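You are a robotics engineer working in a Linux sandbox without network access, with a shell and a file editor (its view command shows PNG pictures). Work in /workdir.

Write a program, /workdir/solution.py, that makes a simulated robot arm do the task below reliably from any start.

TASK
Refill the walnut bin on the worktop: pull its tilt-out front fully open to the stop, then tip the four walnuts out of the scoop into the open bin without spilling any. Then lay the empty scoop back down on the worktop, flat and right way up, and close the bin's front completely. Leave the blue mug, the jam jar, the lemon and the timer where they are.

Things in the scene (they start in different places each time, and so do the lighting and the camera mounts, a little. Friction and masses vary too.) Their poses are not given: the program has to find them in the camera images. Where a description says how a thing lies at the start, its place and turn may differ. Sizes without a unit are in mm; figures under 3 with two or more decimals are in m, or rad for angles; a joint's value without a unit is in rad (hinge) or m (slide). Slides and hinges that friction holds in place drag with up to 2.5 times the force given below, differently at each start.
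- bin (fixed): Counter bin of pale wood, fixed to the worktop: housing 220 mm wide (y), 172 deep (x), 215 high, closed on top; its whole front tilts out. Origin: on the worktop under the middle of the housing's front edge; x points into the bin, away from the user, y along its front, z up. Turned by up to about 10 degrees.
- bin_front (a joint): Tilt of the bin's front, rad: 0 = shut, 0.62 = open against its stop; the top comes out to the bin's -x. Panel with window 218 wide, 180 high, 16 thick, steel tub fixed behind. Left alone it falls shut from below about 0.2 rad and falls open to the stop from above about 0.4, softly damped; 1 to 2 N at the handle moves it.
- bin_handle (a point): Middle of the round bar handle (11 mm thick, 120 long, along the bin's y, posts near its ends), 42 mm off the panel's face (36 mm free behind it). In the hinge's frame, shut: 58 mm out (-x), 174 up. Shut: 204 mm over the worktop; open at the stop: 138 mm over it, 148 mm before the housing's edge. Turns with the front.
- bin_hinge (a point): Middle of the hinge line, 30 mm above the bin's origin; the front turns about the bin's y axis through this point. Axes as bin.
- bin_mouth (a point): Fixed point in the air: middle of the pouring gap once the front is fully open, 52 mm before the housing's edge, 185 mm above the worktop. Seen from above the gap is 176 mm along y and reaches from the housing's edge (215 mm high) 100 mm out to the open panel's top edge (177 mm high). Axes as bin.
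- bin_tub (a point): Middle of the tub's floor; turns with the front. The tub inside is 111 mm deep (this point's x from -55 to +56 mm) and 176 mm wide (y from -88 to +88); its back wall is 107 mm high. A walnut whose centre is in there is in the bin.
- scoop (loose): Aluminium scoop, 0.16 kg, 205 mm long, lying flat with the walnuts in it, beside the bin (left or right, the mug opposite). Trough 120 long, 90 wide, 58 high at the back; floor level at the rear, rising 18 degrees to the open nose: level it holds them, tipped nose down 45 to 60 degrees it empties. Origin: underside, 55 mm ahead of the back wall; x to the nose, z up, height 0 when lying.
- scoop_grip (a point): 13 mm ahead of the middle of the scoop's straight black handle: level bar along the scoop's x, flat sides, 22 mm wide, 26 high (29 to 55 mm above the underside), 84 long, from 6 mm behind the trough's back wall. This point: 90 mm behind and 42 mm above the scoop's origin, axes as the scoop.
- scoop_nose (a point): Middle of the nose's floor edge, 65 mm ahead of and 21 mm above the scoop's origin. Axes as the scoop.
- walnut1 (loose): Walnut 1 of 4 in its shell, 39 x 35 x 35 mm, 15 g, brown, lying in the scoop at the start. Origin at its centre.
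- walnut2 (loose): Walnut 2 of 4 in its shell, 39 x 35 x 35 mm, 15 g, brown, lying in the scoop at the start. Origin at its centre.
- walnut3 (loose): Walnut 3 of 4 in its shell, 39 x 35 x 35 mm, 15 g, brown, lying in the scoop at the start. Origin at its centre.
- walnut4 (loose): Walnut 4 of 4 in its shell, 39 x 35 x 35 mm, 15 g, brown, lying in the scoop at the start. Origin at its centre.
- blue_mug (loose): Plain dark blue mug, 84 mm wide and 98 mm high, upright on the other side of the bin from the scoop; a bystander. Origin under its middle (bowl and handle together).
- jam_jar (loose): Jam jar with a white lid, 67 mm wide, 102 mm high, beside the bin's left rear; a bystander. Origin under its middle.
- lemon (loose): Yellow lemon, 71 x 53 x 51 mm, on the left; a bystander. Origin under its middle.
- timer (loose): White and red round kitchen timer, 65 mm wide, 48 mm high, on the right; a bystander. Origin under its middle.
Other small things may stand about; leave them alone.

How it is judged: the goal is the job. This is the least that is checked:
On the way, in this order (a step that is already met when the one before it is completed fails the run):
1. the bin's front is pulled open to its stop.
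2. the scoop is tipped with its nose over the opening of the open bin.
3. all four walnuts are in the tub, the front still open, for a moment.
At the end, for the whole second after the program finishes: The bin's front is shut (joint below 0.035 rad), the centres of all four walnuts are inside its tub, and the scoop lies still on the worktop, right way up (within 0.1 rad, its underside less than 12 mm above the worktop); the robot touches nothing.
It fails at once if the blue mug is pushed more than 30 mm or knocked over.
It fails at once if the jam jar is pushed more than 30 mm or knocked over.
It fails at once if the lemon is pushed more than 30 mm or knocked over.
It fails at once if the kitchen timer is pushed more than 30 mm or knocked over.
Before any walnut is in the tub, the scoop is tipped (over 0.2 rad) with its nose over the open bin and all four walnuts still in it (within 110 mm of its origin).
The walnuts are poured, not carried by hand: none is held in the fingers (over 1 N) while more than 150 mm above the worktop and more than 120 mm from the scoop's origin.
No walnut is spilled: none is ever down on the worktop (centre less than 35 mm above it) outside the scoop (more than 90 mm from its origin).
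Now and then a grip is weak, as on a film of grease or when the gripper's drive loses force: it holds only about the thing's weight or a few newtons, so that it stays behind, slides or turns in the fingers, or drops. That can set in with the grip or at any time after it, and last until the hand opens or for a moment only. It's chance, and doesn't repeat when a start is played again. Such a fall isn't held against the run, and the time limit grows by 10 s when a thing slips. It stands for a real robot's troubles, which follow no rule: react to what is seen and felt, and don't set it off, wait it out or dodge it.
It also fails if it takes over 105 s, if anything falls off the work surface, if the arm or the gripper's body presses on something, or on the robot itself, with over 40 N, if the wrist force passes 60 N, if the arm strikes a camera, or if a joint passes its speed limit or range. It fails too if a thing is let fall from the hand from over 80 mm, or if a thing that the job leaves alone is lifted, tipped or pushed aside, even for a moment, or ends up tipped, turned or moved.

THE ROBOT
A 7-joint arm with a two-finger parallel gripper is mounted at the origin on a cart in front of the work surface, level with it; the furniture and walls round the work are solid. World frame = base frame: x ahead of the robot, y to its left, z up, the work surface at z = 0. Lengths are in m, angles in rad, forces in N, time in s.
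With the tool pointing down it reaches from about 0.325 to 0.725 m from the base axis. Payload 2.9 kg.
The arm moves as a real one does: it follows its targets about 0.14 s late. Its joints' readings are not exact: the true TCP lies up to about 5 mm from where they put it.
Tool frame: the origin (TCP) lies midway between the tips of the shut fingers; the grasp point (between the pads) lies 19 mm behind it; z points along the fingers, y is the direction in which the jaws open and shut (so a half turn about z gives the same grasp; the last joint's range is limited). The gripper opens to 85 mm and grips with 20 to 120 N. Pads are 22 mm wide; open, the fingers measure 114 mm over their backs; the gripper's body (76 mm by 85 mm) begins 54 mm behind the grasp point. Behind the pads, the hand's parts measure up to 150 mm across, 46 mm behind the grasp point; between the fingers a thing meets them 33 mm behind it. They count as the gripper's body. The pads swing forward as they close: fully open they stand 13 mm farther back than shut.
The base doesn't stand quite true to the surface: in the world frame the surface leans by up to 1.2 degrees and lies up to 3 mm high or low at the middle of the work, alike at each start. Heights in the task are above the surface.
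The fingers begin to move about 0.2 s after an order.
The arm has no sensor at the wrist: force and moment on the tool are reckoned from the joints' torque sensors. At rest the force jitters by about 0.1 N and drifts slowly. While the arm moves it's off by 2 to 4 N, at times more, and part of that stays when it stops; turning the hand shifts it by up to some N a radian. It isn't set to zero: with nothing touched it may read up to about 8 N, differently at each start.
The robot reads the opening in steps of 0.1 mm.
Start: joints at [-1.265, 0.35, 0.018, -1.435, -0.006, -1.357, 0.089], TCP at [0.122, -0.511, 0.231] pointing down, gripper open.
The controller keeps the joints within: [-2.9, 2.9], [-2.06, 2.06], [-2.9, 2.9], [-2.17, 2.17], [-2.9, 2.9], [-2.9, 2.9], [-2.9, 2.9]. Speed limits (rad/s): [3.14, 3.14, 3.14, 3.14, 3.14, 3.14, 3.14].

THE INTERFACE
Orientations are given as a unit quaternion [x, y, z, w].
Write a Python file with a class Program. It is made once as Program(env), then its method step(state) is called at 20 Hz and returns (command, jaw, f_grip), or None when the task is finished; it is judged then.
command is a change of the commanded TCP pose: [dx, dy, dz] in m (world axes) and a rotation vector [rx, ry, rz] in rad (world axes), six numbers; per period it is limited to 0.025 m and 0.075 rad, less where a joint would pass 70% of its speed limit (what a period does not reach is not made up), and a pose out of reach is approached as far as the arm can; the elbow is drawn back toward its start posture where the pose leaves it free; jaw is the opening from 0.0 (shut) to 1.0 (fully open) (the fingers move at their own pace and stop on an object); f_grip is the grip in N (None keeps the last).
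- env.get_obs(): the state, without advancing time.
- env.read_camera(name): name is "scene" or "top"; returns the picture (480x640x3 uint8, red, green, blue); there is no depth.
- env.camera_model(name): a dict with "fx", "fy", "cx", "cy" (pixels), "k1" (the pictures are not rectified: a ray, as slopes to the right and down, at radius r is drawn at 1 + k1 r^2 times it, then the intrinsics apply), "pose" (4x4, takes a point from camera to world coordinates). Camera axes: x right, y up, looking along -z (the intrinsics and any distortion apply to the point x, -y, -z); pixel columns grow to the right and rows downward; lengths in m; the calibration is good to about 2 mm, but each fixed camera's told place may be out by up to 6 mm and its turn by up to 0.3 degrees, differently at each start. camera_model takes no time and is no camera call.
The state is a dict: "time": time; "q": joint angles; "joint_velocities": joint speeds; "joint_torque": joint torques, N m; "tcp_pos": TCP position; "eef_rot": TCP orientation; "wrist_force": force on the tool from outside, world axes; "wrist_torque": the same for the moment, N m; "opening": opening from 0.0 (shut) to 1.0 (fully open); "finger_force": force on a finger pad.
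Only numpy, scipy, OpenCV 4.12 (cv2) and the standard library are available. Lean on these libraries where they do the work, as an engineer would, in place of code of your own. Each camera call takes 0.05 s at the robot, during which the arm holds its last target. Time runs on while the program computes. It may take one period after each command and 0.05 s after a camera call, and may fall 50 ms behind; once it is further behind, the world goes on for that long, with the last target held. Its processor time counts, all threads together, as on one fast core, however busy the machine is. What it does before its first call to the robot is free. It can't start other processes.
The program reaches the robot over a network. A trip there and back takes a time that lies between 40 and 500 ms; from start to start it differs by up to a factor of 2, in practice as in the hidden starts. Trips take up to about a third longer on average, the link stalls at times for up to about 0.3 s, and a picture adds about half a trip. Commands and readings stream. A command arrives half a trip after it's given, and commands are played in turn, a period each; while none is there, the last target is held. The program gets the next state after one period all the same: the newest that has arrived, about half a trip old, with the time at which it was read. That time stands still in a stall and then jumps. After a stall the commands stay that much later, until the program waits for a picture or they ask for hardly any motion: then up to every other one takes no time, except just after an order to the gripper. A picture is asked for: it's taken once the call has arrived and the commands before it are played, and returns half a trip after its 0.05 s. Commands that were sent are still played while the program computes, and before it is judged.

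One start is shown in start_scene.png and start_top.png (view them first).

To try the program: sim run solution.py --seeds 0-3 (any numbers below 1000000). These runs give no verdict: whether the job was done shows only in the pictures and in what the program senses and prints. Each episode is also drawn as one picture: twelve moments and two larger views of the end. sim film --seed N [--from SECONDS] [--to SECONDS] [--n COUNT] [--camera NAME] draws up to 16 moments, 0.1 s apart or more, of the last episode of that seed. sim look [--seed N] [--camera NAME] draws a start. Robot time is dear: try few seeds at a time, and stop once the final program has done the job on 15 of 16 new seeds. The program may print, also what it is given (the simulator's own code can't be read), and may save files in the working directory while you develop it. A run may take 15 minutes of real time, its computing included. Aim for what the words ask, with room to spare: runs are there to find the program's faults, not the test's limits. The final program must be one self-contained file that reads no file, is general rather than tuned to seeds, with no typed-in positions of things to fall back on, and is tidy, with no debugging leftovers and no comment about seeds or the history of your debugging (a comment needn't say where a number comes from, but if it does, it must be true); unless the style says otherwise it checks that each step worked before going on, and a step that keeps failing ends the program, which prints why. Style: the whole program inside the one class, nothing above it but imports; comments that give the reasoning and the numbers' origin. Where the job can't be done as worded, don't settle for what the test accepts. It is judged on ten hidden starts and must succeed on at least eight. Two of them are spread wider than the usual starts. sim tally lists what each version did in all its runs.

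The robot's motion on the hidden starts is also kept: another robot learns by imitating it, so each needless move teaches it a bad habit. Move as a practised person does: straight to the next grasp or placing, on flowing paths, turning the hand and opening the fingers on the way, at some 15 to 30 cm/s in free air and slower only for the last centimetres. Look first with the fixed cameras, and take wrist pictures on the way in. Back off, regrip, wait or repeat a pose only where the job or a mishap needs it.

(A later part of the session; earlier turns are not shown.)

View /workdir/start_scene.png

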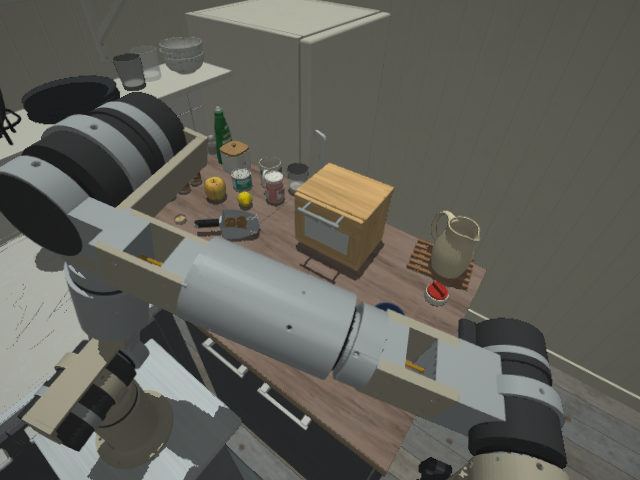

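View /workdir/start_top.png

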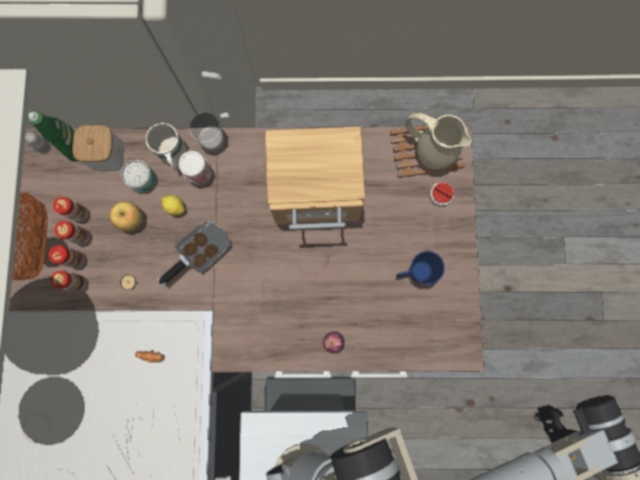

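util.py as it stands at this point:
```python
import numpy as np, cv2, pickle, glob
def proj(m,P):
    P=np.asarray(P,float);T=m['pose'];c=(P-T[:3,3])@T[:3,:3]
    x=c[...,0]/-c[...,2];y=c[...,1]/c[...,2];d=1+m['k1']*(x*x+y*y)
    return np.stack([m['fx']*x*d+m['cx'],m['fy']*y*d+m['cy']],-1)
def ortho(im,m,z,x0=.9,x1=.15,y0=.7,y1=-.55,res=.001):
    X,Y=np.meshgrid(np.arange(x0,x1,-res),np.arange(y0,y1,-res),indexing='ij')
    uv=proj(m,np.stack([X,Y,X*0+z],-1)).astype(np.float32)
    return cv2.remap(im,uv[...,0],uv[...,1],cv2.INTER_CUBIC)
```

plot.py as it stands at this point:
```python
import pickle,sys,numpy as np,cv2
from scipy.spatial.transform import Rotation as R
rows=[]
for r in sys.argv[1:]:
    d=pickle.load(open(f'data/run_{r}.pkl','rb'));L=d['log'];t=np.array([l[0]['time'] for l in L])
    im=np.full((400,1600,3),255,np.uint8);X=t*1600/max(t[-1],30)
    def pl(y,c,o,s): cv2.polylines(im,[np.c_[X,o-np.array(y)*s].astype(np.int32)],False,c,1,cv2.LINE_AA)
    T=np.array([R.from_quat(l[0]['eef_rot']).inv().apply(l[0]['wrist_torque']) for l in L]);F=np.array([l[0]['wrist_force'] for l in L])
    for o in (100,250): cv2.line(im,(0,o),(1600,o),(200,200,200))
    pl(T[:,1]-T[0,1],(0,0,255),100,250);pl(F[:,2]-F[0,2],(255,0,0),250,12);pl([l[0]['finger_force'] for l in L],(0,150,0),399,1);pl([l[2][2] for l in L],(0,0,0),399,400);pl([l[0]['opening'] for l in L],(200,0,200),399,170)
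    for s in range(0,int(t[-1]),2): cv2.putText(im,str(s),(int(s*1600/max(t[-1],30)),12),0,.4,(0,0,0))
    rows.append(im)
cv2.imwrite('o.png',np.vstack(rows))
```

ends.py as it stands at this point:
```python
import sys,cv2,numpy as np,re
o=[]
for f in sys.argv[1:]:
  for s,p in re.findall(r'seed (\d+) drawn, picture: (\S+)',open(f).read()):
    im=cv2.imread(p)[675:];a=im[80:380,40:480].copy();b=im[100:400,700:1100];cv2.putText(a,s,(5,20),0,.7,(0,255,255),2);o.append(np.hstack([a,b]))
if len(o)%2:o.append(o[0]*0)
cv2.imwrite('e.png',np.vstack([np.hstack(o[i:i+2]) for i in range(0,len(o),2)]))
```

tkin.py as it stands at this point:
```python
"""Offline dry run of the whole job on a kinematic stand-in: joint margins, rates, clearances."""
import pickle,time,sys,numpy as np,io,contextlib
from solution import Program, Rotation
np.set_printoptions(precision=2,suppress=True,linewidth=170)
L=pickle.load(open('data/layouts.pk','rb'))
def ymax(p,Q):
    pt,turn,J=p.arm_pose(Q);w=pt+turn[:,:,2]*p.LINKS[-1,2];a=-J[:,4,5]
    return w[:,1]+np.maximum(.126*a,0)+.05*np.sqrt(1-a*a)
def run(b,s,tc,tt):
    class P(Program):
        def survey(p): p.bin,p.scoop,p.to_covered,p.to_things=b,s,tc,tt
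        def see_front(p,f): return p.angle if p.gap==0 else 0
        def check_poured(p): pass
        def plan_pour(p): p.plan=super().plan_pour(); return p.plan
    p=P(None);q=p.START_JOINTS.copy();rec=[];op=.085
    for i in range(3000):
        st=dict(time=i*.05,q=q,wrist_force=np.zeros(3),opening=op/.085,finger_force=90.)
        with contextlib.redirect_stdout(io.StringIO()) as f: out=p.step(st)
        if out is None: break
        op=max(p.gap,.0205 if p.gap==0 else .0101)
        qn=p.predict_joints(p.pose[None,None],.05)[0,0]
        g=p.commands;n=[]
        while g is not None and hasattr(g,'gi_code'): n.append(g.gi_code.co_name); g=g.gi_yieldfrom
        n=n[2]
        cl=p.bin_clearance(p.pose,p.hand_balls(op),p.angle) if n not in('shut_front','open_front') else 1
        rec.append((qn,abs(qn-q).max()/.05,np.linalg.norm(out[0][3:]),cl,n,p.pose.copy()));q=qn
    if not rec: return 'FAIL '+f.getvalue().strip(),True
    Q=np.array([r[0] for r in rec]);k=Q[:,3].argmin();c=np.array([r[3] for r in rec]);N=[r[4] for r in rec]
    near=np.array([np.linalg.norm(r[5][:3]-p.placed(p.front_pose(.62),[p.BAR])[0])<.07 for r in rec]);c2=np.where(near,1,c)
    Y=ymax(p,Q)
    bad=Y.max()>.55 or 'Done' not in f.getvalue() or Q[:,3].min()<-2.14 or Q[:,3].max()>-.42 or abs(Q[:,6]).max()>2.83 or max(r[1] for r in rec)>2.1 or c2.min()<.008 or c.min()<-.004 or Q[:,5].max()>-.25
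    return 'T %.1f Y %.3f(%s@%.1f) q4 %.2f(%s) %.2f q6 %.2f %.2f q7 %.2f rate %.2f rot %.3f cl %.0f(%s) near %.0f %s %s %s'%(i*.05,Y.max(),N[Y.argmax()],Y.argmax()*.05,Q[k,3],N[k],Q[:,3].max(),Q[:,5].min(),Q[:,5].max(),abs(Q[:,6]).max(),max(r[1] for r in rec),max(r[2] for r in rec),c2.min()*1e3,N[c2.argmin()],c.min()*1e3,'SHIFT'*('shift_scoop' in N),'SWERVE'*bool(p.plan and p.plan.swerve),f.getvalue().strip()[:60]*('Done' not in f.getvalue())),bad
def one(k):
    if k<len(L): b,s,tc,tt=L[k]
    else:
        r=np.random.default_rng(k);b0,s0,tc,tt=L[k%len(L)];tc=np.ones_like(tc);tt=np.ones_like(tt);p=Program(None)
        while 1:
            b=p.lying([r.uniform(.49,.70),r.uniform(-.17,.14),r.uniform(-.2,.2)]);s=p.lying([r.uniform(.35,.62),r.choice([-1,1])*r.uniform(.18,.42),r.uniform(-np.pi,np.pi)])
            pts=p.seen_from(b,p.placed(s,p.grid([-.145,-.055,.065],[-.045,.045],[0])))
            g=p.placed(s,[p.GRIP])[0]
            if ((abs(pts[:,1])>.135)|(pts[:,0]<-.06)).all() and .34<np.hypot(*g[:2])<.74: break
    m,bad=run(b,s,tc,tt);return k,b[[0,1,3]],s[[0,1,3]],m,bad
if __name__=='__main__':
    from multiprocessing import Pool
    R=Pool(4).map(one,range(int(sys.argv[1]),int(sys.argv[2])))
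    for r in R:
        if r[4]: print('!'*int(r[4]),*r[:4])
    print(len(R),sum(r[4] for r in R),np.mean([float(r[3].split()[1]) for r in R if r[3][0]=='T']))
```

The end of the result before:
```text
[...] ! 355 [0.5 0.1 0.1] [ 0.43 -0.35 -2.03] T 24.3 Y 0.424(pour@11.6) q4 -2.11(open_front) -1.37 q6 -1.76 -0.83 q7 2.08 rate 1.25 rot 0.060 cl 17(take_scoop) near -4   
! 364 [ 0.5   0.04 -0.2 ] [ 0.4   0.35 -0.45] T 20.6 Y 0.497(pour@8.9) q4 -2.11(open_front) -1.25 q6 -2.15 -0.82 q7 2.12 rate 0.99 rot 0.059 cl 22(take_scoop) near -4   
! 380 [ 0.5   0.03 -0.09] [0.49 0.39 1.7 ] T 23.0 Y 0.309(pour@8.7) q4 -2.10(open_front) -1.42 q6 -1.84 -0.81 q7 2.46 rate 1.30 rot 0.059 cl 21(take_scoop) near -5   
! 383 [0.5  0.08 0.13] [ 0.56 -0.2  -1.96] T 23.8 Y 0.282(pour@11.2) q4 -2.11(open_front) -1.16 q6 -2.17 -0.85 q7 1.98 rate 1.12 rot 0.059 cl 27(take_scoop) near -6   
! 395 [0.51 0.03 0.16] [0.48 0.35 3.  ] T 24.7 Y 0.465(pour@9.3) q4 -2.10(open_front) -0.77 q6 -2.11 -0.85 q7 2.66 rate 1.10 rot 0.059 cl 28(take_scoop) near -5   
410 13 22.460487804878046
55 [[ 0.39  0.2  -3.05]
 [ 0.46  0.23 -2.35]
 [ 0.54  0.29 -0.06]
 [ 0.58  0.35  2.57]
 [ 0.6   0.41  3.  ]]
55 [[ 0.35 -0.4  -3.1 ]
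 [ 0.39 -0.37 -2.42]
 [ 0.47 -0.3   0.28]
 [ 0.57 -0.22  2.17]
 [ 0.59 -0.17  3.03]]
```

```bash
cd /workdir && python3 - <<'E'
import pickle,glob,cv2,numpy as np
from util import *
D=[pickle.load(open(f,'rb')) for f in sorted(glob.glob('data/p0*.pkl'))]
rows=[]
for d in D[:6]:
    o=ortho(d['top'][...,::-1],d['top_m'],0.0,x0=.95,x1=.45,y0=.7,y1=-.5,res=.002)
    for x in np.arange(.5,.95,.1): cv2.line(o,(0,int((.95-x)/.002)),(600,int((.95-x)/.002)),(0,255,0),1)
    for y in np.arange(-.4,.7,.1): cv2.line(o,(int((.7-y)/.002),0),(int((.7-y)/.002),8),(0,255,255),1)
    rows.append(np.hstack([o[:250,:600],d['scene'][80:330,150:520,::-1]]))
cv2.imwrite('o.png',np.hstack([np.vstack(rows[:3]),np.vstack(rows[3:])]))
E
```

View /workdir/o.png

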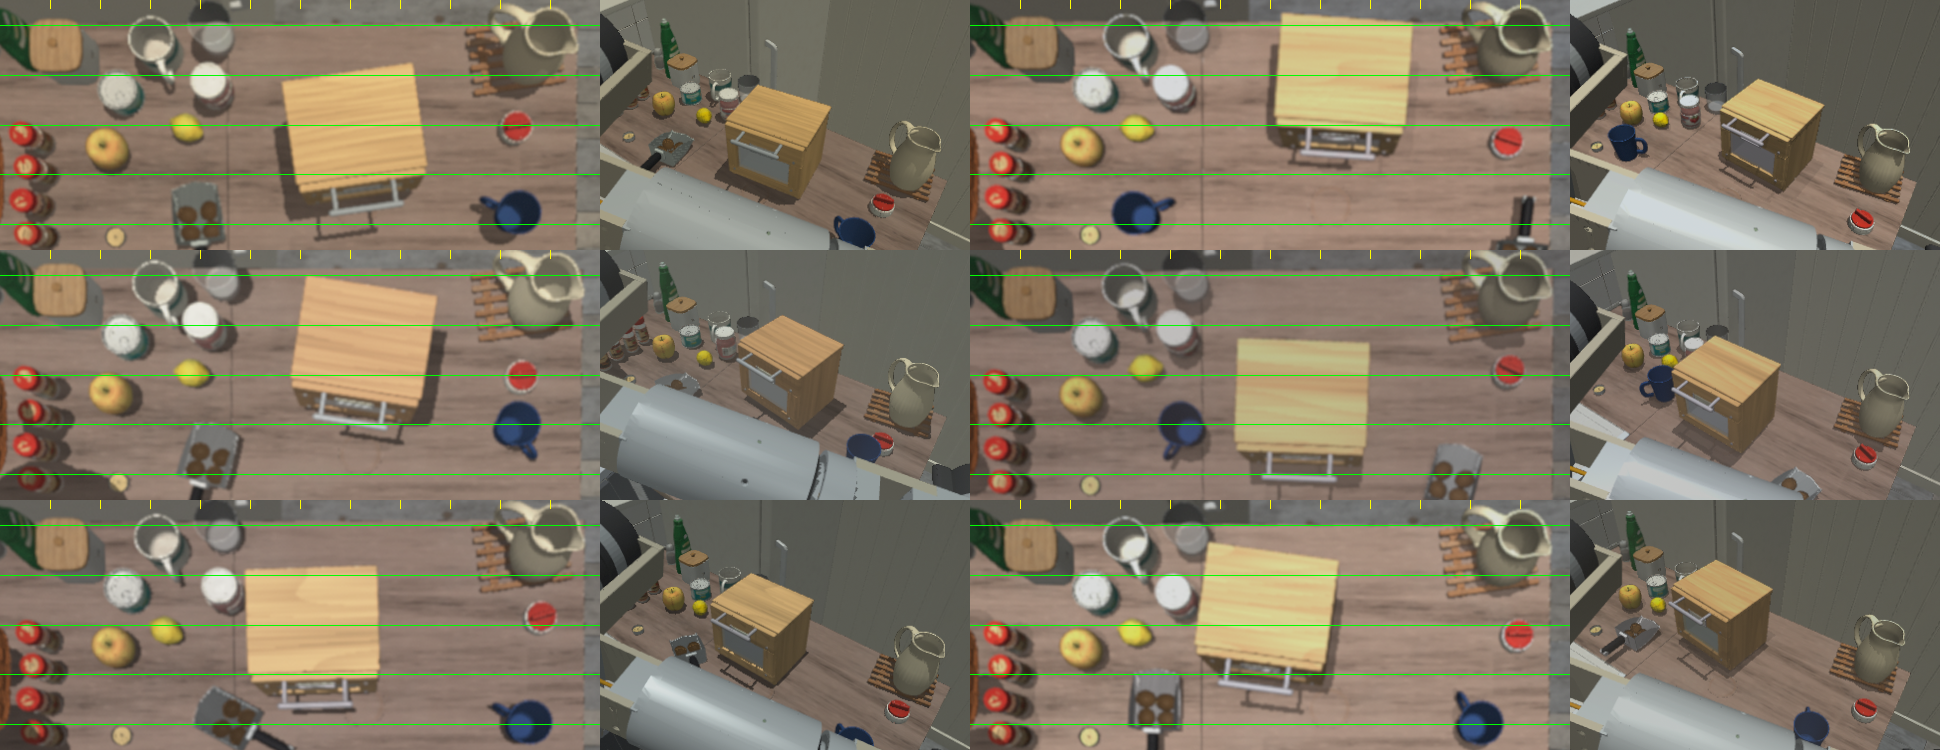

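```bash
cd /workdir && python3 - <<'E'
s=open('tkin.py').read()
s=s.replace("    bad=Y.max()","""    PS=np.array([r[5] for r in rec]);hb=p.hand_balls(.046);C=p.placed(PS,hb[:,:3])
    pit=(np.hypot(np.maximum(np.hypot(C[...,0]-.825,C[...,1]+.32)-.07,0),np.maximum(C[...,2]-.2,0))-hb[:,3]).min()
    turn,pt=np.tile(np.eye(3),(len(Q),1,1)),np.tile(p.SHOULDER,(len(Q),1));pts=[]
    for j,(a,sg) in enumerate(p.AXES):
        turn=turn@Rotation.from_rotvec(np.outer(sg*Q[:,j],np.eye(3)[a])).as_matrix();n=pt+turn@p.LINKS[j];pts+=list(np.linspace(pt,n,6));pt=n
    cd=np.linalg.norm(np.array(pts)-[.013,-.387,.777],axis=-1).min(0)
    return 'T 0 pit %.3f cam %.3f start %.3f at %.1f'%(pit,cd.min(),cd[0],cd.argmin()*.05),pit<.04 or cd.min()<.2 and cd.argmin()>60 or False
    bad=Y.max()""")
s=s.replace("    print(len(R)","    print(R[0],min(float(r[3].split()[3]) for r in R),min(float(r[3].split()[5]) for r in R));print(len(R)")
open('tkin2.py','w').write(s)
E
OMP_NUM_THREADS=1 python3 tkin2.py 0 310 | cut -c1-220
```

```bash
cd /workdir && sim run dev.py --seeds 70,43 2>&1 | tee out1.txt
```

```text
(0, array([ 0.57, -0.03,  0.13]), array([0.52, 0.29, 0.14]), 'T 0 pit 0.281 cam 0.230 start 0.230 at 0.0', False) 0.052 0.227
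310 0 0.0
```

```text
seed 70: ran (26.69 s, 0.14 s of it while the program computed)
  peaks (forces smoothed over 0.04 s; joint_speed as a share of its limit): {'wrist_N': 17.61, 'joint_speed': 0.42}
  printed:
    Done at 25.2 s: the scoop is empty and the bin is shut.
    /workdir/data/run_3555.pkl
seed 43: ran (25.02 s, 0.15 s of it while the program computed)
  peaks (forces smoothed over 0.04 s; joint_speed as a share of its limit): {'wrist_N': 22.01, 'joint_speed': 0.61}
  printed:
    Done at 23.5 s: the scoop is empty and the bin is shut.
    /workdir/data/run_3557.pkl
seed 43 drawn, picture: /workdir/pics/film_38_43.png
seed 70 drawn, picture: /workdir/pics/film_38_70.png
2 run
```

View /workdir/pics/film_38_70.png

```bash
cd /workdir && python3 plot.py 3555 3557
```

View /workdir/o.png

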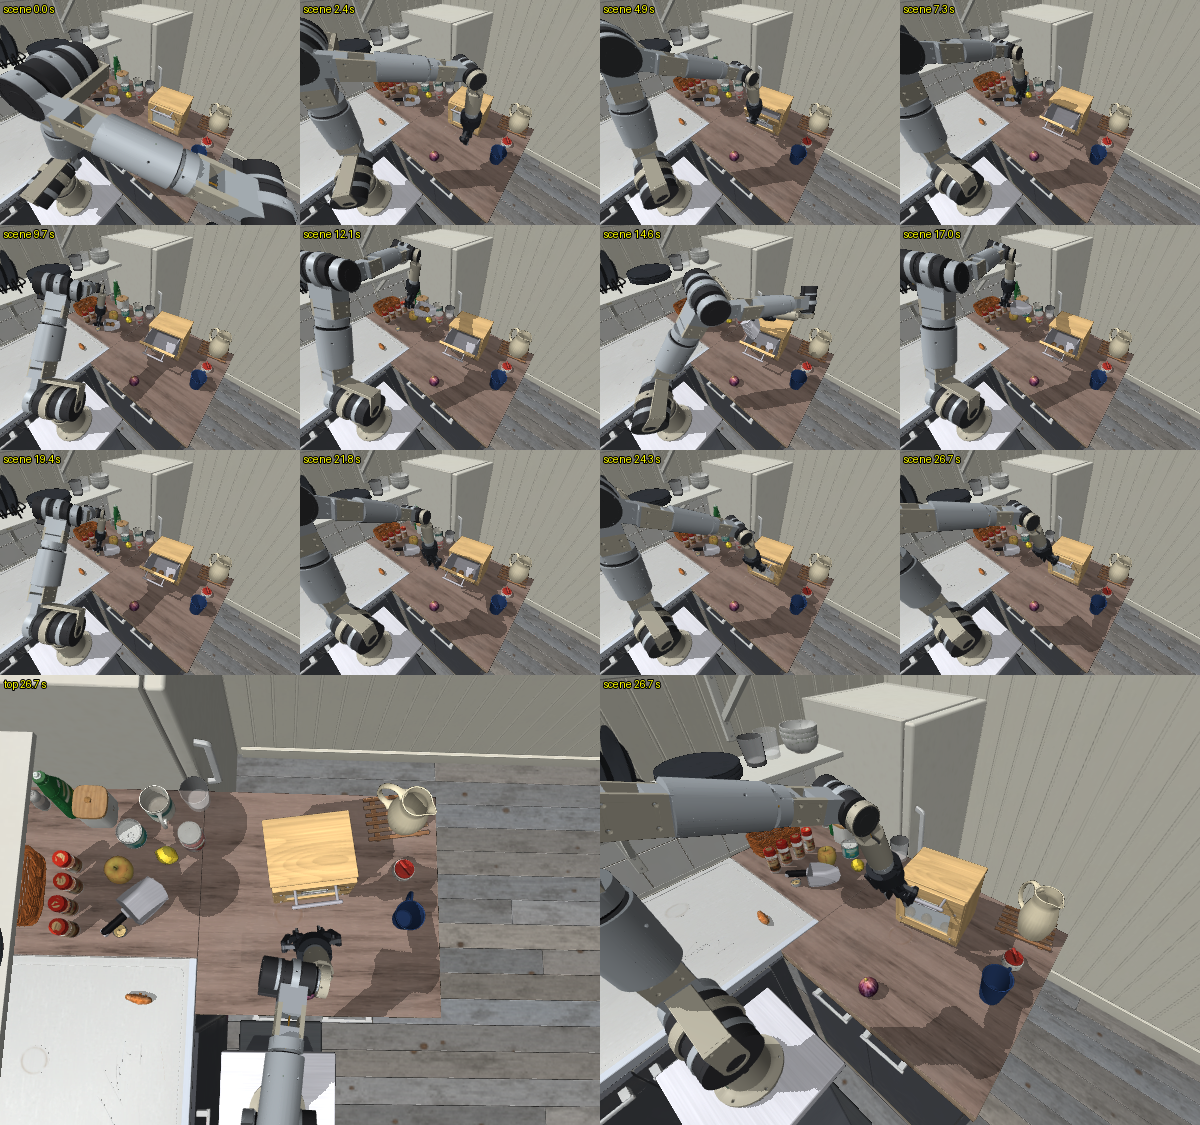

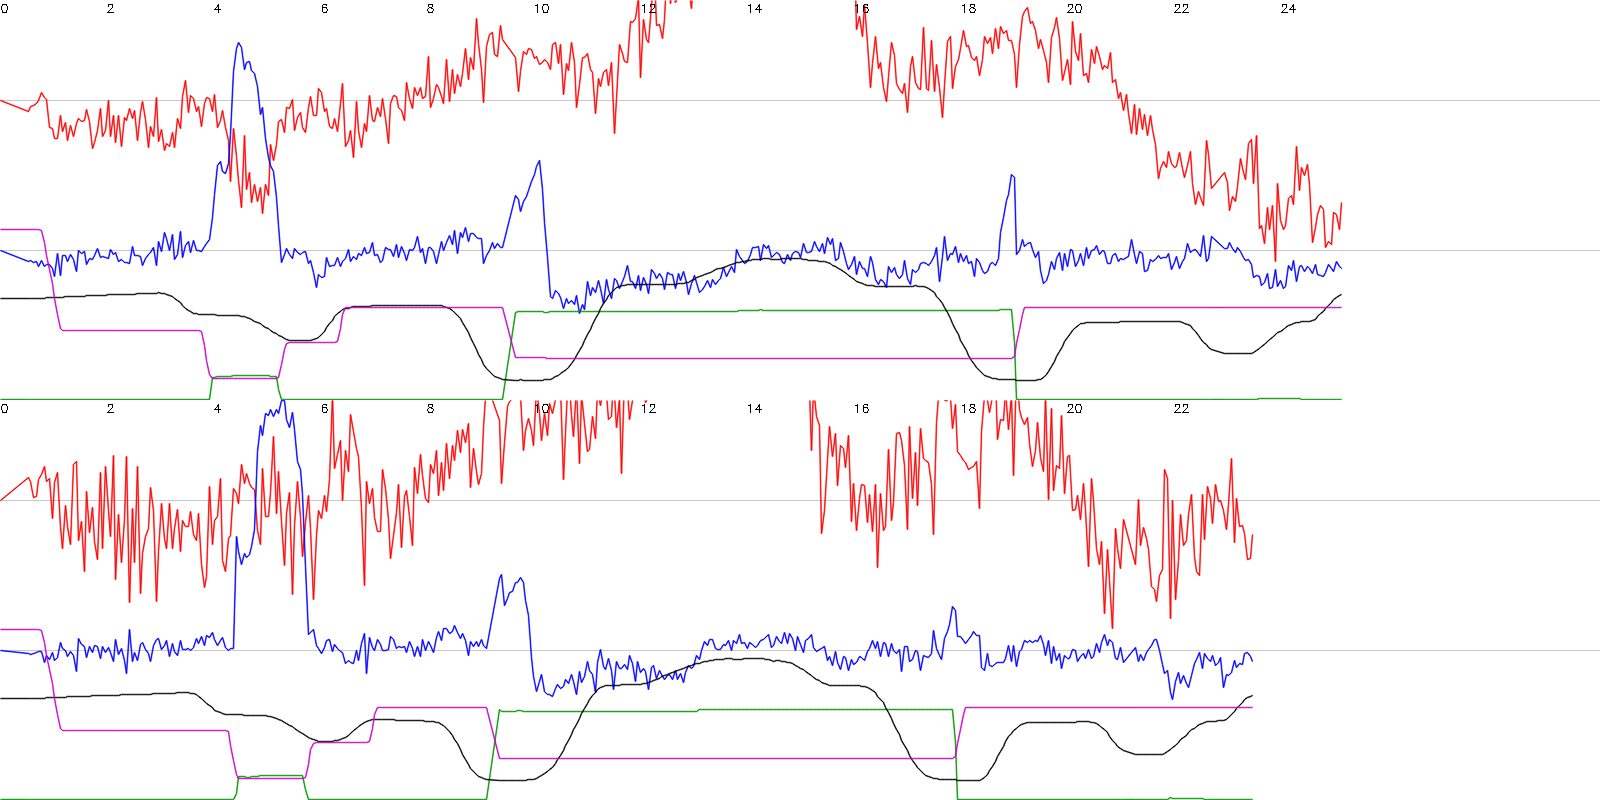

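```bash
cd /workdir && python3 - <<'E'
import pickle,glob,os,numpy as np
np.set_printoptions(precision=0,suppress=True,linewidth=200)
for f in sorted(glob.glob('data/run_*.pkl'),key=os.path.getmtime)[-22:]:
    L=pickle.load(open(f,'rb'))['log'];op=np.array([r[0]['opening']*85 for r in L]);F=np.array([r[0]['finger_force'] for r in L]);g=np.array([r[3] for r in L])
    on=(g==0)&(op<24);st=np.where(on[1:]&~on[:-1])[0]+1
    for k in st:
        e=k
        while e<len(on) and on[e]: e+=1
        print(f[9:13],F[k:k+9],'rest min %.0f med %.0f'%(F[min(k+6,e-1):e].min(),np.median(F[k:e])),e-k)
E
```

```text
2375 [88. 88. 88. 88. 88. 88. 88. 88. 88.] rest min 87 med 89 150
2377 [88. 88. 88. 88. 88. 89. 89. 88. 88.] rest min 65 med 92 158
2378 [88. 88. 89. 89. 88. 88. 88. 88. 88.] rest min 88 med 92 168
2376 [ 0. 87. 88. 88. 88. 88. 88. 88. 88.] rest min 88 med 88 30
2376 [88. 89. 89. 89. 89. 89. 89. 89. 89.] rest min 88 med 89 172
2599 [87. 89. 88. 89. 89. 88. 88. 88. 88.] rest min 87 med 90 150
2598 [88. 88. 88. 88. 88. 88. 88. 88. 88.] rest min 88 med 90 158
2597 [88. 88. 88. 88. 88. 88. 88. 88. 88.] rest min 87 med 91 204
2600 [88. 89. 89. 89. 89. 89. 89. 89. 88.] rest min 88 med 89 164
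2629 [88. 88. 88. 88. 89. 89. 89. 89. 89.] rest min 14 med 91 170
2640 [89. 88. 88. 88. 89. 89. 89. 88. 89.] rest min 88 med 89 190
2643 [88. 88. 88. 88. 88. 88. 88. 88. 88.] rest min 88 med 89 200
2637 [88. 88. 88. 88. 67. 12.  7.  7.  7.] rest min 0 med 0 189
2988 [88. 89. 89. 89. 89. 89. 88. 88. 88.] rest min 88 med 91 149
2982 [87. 88. 87. 87. 88. 88. 87. 87. 87.] rest min 87 med 89 173
2983 [88. 88. 88. 88. 88. 37.  9.  7.  6.] rest min 6 med 9 13
2983 [89. 88. 88. 88. 88. 88. 88. 88. 88.] rest min 83 med 92 199
2986 [85. 88. 87. 87. 87. 87. 87. 87. 87.] rest min 87 med 87 41
2986 [88. 88. 88. 90. 90. 40. 35. 35. 34.] rest min 34 med 35 13
2986 [90. 88. 88. 88. 88. 37. 16. 14. 14.] rest min 13 med 16 13
2986 [89. 89. 89. 89. 89. 89. 89. 89. 89.] rest min 88 med 89 175
3144 [89. 88. 88. 88. 88. 88. 88. 88. 88.] rest min 88 med 88 85
3144 [89. 88. 88. 88. 88. 89. 89. 88. 88.] rest min 87 med 89 127
3144 [88. 88. 88. 88. 88. 88. 88. 88. 88.] rest min 30 med 88 181
3177 [87. 87. 88. 88. 88. 88. 88. 88. 88.] rest min 87 med 90 155
3176 [89. 88. 88. 88. 88. 88. 88. 88. 87.] rest min 87 med 89 183
3175 [88. 88. 89. 89. 89. 88. 58. 52. 52.] rest min 51 med 52 17
3175 [88. 88. 88. 88. 88. 88. 88. 88. 88.] rest min 40 med 88 171
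3555 [87. 87. 87. 87. 87. 87. 87. 87. 88.] rest min 87 med 89 181
3557 [89. 88. 88. 88. 88. 88. 88. 88. 88.] rest min 87 med 89 165
```

```bash
cd /workdir && md5sum solution.py && sim run solution.py --seeds 200-203 2>&1 | tee f1.txt; python3 ends.py f1.txt
```

View /workdir/e.png

```text
f439d1064a6102ce979b02782ab8ecce  solution.py
seed 200: ran (24.88 s, 0.15 s of it while the program computed)
  peaks (forces smoothed over 0.04 s; joint_speed as a share of its limit): {'wrist_N': 9.85, 'joint_speed': 0.4}
  printed:
    Done at 23.3 s: the scoop is empty and the bin is shut.
seed 201: ran (24.89 s, 0.15 s of it while the program computed)
  peaks (forces smoothed over 0.04 s; joint_speed as a share of its limit): {'wrist_N': 13.22, 'joint_speed': 0.42}
  printed:
    Done at 23.3 s: the scoop is empty and the bin is shut.
seed 202: ran (26.49 s, 0.17 s of it while the program computed)
  peaks (forces smoothed over 0.04 s; joint_speed as a share of its limit): {'wrist_N': 8.59, 'joint_speed': 0.46}
  printed:
    Done at 24.9 s: the scoop is empty and the bin is shut.
seed 203: ran (25.81 s, 0.17 s of it while the program computed)
  peaks (forces smoothed over 0.04 s; joint_speed as a share of its limit): {'wrist_N': 18.17, 'joint_speed': 0.58}
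  printed:
    Done at 24.2 s: the scoop is empty and the bin is shut.
seed 200 drawn, picture: /workdir/pics/film_42_200.png
seed 201 drawn, picture: /workdir/pics/film_42_201.png
seed 202 drawn, picture: /workdir/pics/film_42_202.png
seed 203 drawn, picture: /workdir/pics/film_42_203.png
4 run
```

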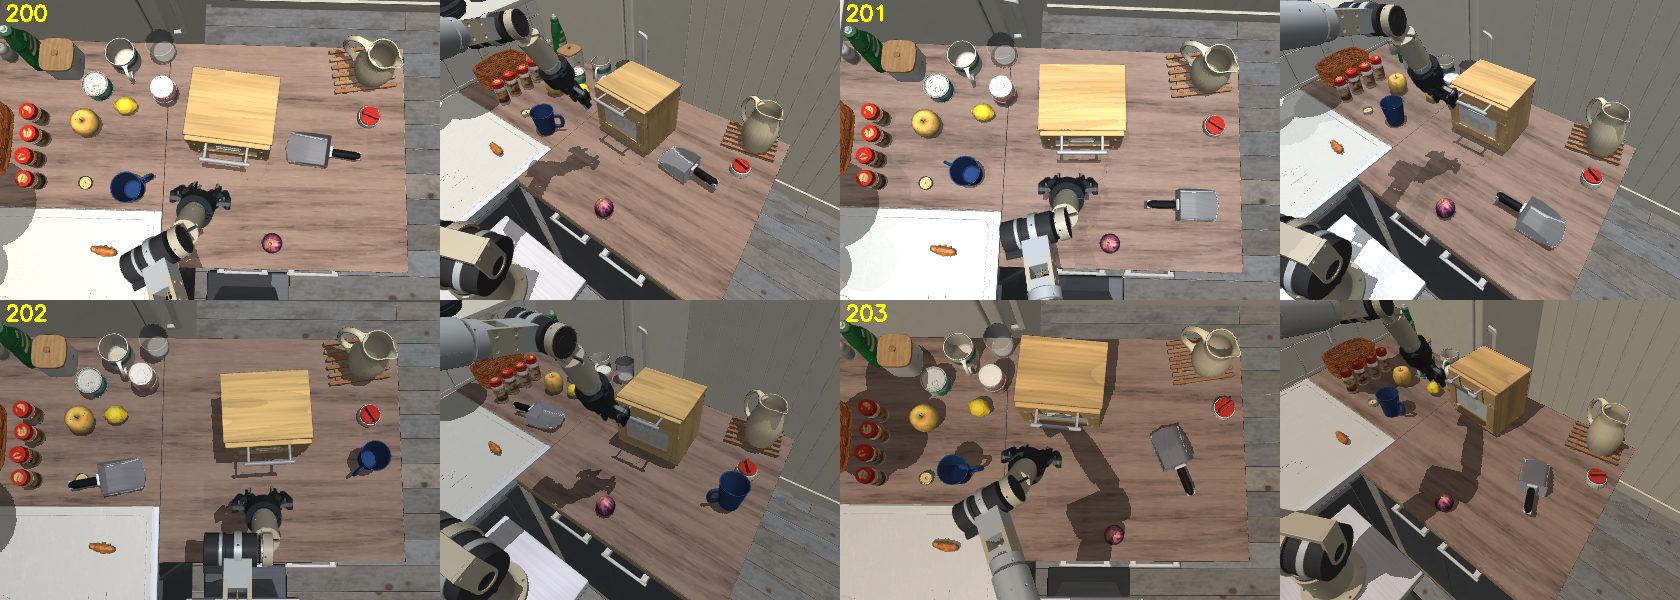

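```bash
cd /workdir && sim film --seed 202 --from 0 --to 26.4 --n 2 --camera top; sim run solution.py --seeds 204-207 2>&1 | tee f2.txt; python3 ends.py f2.txt
```

View /workdir/e.png

```text
picture: /workdir/pics/part_2_202.png
seed 204: ran (23.81 s, 0.16 s of it while the program computed)
  peaks (forces smoothed over 0.04 s; joint_speed as a share of its limit): {'wrist_N': 13.41, 'joint_speed': 0.57}
  printed:
    Done at 22.2 s: the scoop is empty and the bin is shut.
seed 205: ran (28.95 s, 0.09 s of it while the program computed)
  peaks (forces smoothed over 0.04 s; joint_speed as a share of its limit): {'wrist_N': 17.0, 'joint_speed': 0.71}
  printed:
    Done at 27.4 s: the scoop is empty and the bin is shut.
seed 206: ran (24.12 s, 0.13 s of it while the program computed)
  peaks (forces smoothed over 0.04 s; joint_speed as a share of its limit): {'wrist_N': 9.86, 'joint_speed': 0.38}
  printed:
    Done at 22.6 s: the scoop is empty and the bin is shut.
seed 207: ran (24.15 s, 0.17 s of it while the program computed)
  peaks (forces smoothed over 0.04 s; joint_speed as a share of its limit): {'wrist_N': 10.13, 'joint_speed': 0.58}
  printed:
    Done at 22.6 s: the scoop is empty and the bin is shut.
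seed 204 drawn, picture: /workdir/pics/film_46_204.png
seed 205 drawn, picture: /workdir/pics/film_46_205.png
seed 206 drawn, picture: /workdir/pics/film_46_206.png
seed 207 drawn, picture: /workdir/pics/film_46_207.png
4 run
```

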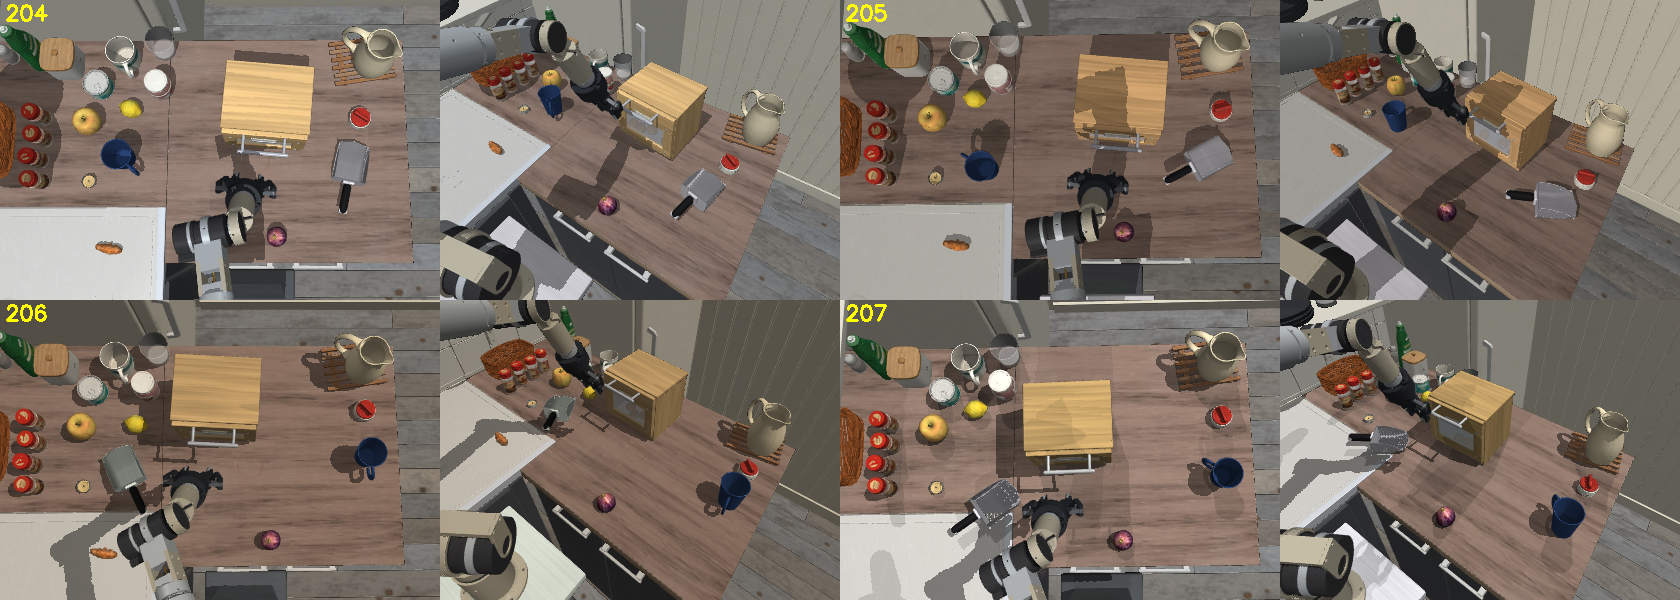

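View /workdir/pics/part_2_202.png

```bash
cd /workdir && sim run solution.py --seeds 208-211 2>&1 | tee f3.txt; python3 ends.py f3.txt
```

View /workdir/e.png

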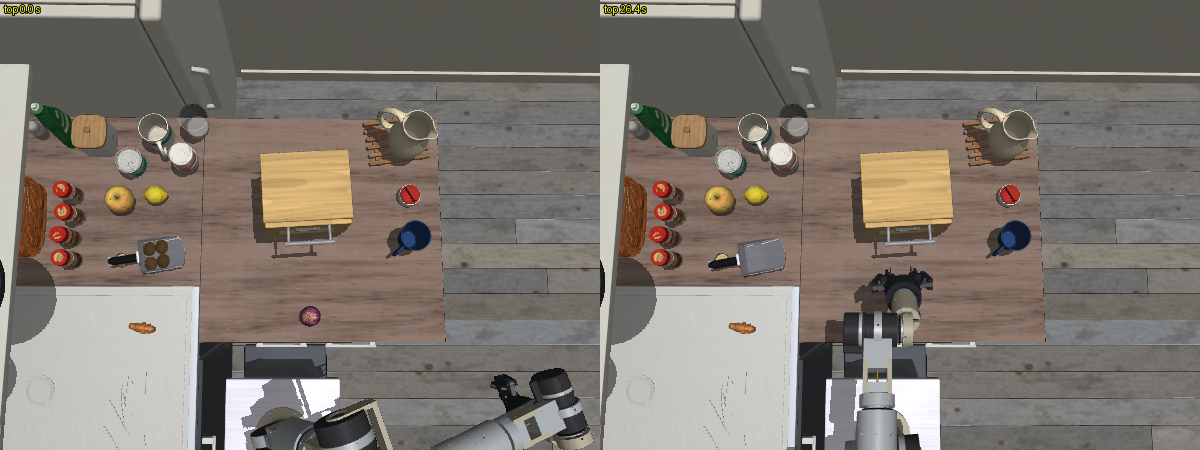

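```text
seed 208: ran (25.98 s, 0.17 s of it while the program computed)
  peaks (forces smoothed over 0.04 s; joint_speed as a share of its limit): {'wrist_N': 17.11, 'joint_speed': 0.5}
  printed:
    Done at 24.4 s: the scoop is empty and the bin is shut.
seed 209: ran (25.17 s, 0.17 s of it while the program computed)
  peaks (forces smoothed over 0.04 s; joint_speed as a share of its limit): {'wrist_N': 6.97, 'joint_speed': 0.56}
  printed:
    Done at 23.5 s: the scoop is empty and the bin is shut.
seed 210: ran (26.04 s, 0.14 s of it while the program computed)
  peaks (forces smoothed over 0.04 s; joint_speed as a share of its limit): {'wrist_N': 11.66, 'joint_speed': 0.54}
  printed:
    Done at 24.4 s: the scoop is empty and the bin is shut.
seed 211: ran (29.63 s, 0.15 s of it while the program computed)
  peaks (forces smoothed over 0.04 s; joint_speed as a share of its limit): {'wrist_N': 13.85, 'joint_speed': 0.52}
  printed:
    The grip on the scoop gave way at 10.5 s; taking it again.
    Done at 28.0 s: the scoop is empty and the bin is shut.
seed 208 drawn, picture: /workdir/pics/film_50_208.png
seed 209 drawn, picture: /workdir/pics/film_50_209.png
seed 210 drawn, picture: /workdir/pics/film_50_210.png
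seed 211 drawn, picture: /workdir/pics/film_50_211.png
4 run
```

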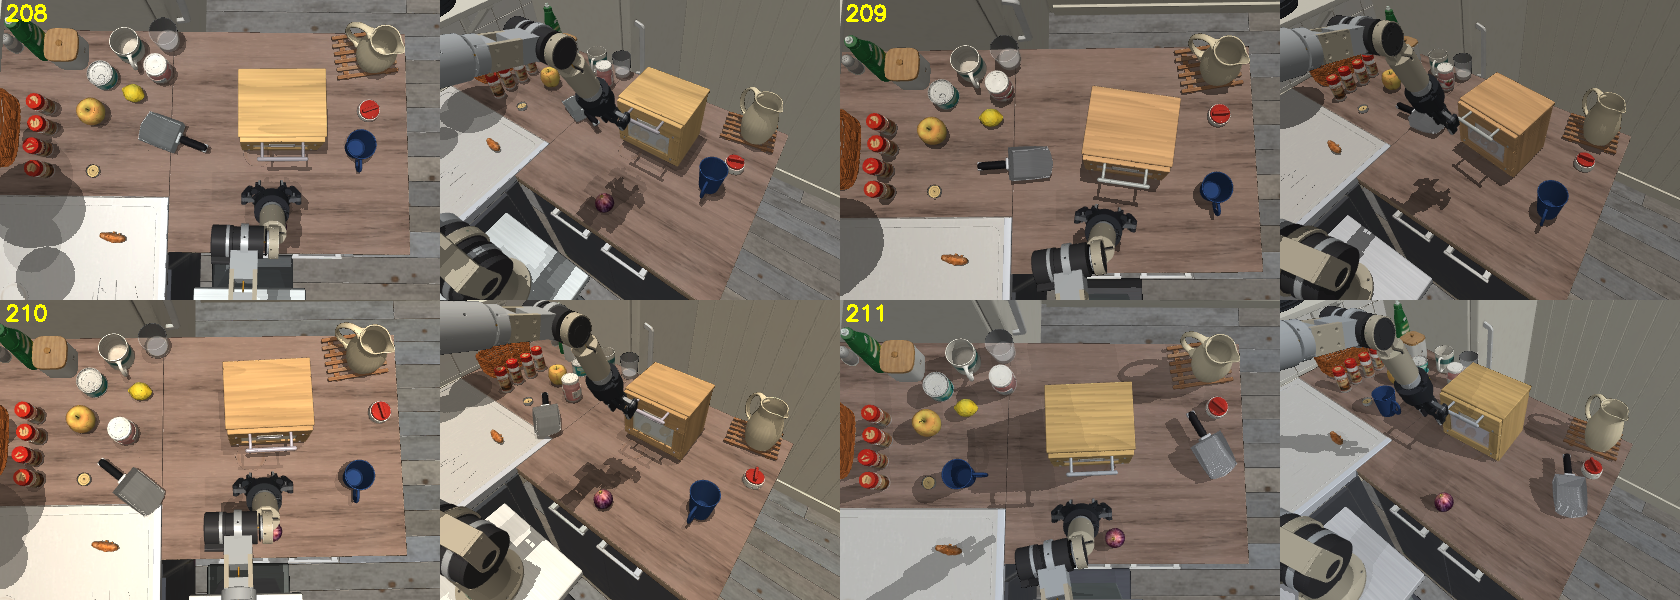

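```bash
cd /workdir && sim run solution.py --seeds 212-215 2>&1 | tee f4.txt; python3 ends.py f4.txt
cat > cmp.py <<'E'
import re,subprocess,cv2,numpy as np,sys
T=[]
for f in sys.argv[1:]:
  for s,t in re.findall(r'seed (\d+): ran \(([\d.]+)',open(f).read()):
    o=subprocess.run(f'sim film --seed {s} --from 0 --to {float(t)-.1:.1f} --n 2 --camera top',shell=True,capture_output=True,text=True).stdout
    im=cv2.imread(re.search(r'/\S+png',o).group());a,b=im[:,:600],im[:,600:]
    d=np.abs(a.astype(int)-b).max(2)>25;v=(b*.8).astype(np.uint8);v[d]=(v[d]*.4+np.array([0,0,150])).astype(np.uint8)
    v=v[80:380,10:480].copy();cv2.putText(v,s,(2,18),0,.7,(0,255,255),2);T.append(v)
cv2.imwrite('o.png',np.vstack([np.hstack(T[i:i+4]) for i in range(0,len(T),4)]))
E
python3 cmp.py f1.txt f2.txt f3.txt f4.txt
```

View /workdir/e.png

View /workdir/o.png

```text
seed 212: ran (26.68 s, 0.14 s of it while the program computed)
  peaks (forces smoothed over 0.04 s; joint_speed as a share of its limit): {'wrist_N': 15.08, 'joint_speed': 0.41}
  printed:
    Done at 25.1 s: the scoop is empty and the bin is shut.
seed 213: ran (26.1 s, 0.15 s of it while the program computed)
  peaks (forces smoothed over 0.04 s; joint_speed as a share of its limit): {'wrist_N': 14.78, 'joint_speed': 0.45}
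  printed:
    Done at 24.4 s: the scoop is empty and the bin is shut.
seed 214: ran (24.27 s, 0.17 s of it while the program computed)
  peaks (forces smoothed over 0.04 s; joint_speed as a share of its limit): {'wrist_N': 10.94, 'joint_speed': 0.9}
  printed:
    Done at 22.6 s: the scoop is empty and the bin is shut.
seed 215: ran (24.12 s, 0.17 s of it while the program computed)
  peaks (forces smoothed over 0.04 s; joint_speed as a share of its limit): {'wrist_N': 20.86, 'joint_speed': 0.59}
  printed:
    Done at 22.5 s: the scoop is empty and the bin is shut.
seed 212 drawn, picture: /workdir/pics/film_54_212.png
seed 213 drawn, picture: /workdir/pics/film_54_213.png
seed 214 drawn, picture: /workdir/pics/film_54_214.png
seed 215 drawn, picture: /workdir/pics/film_54_215.png
4 run
```

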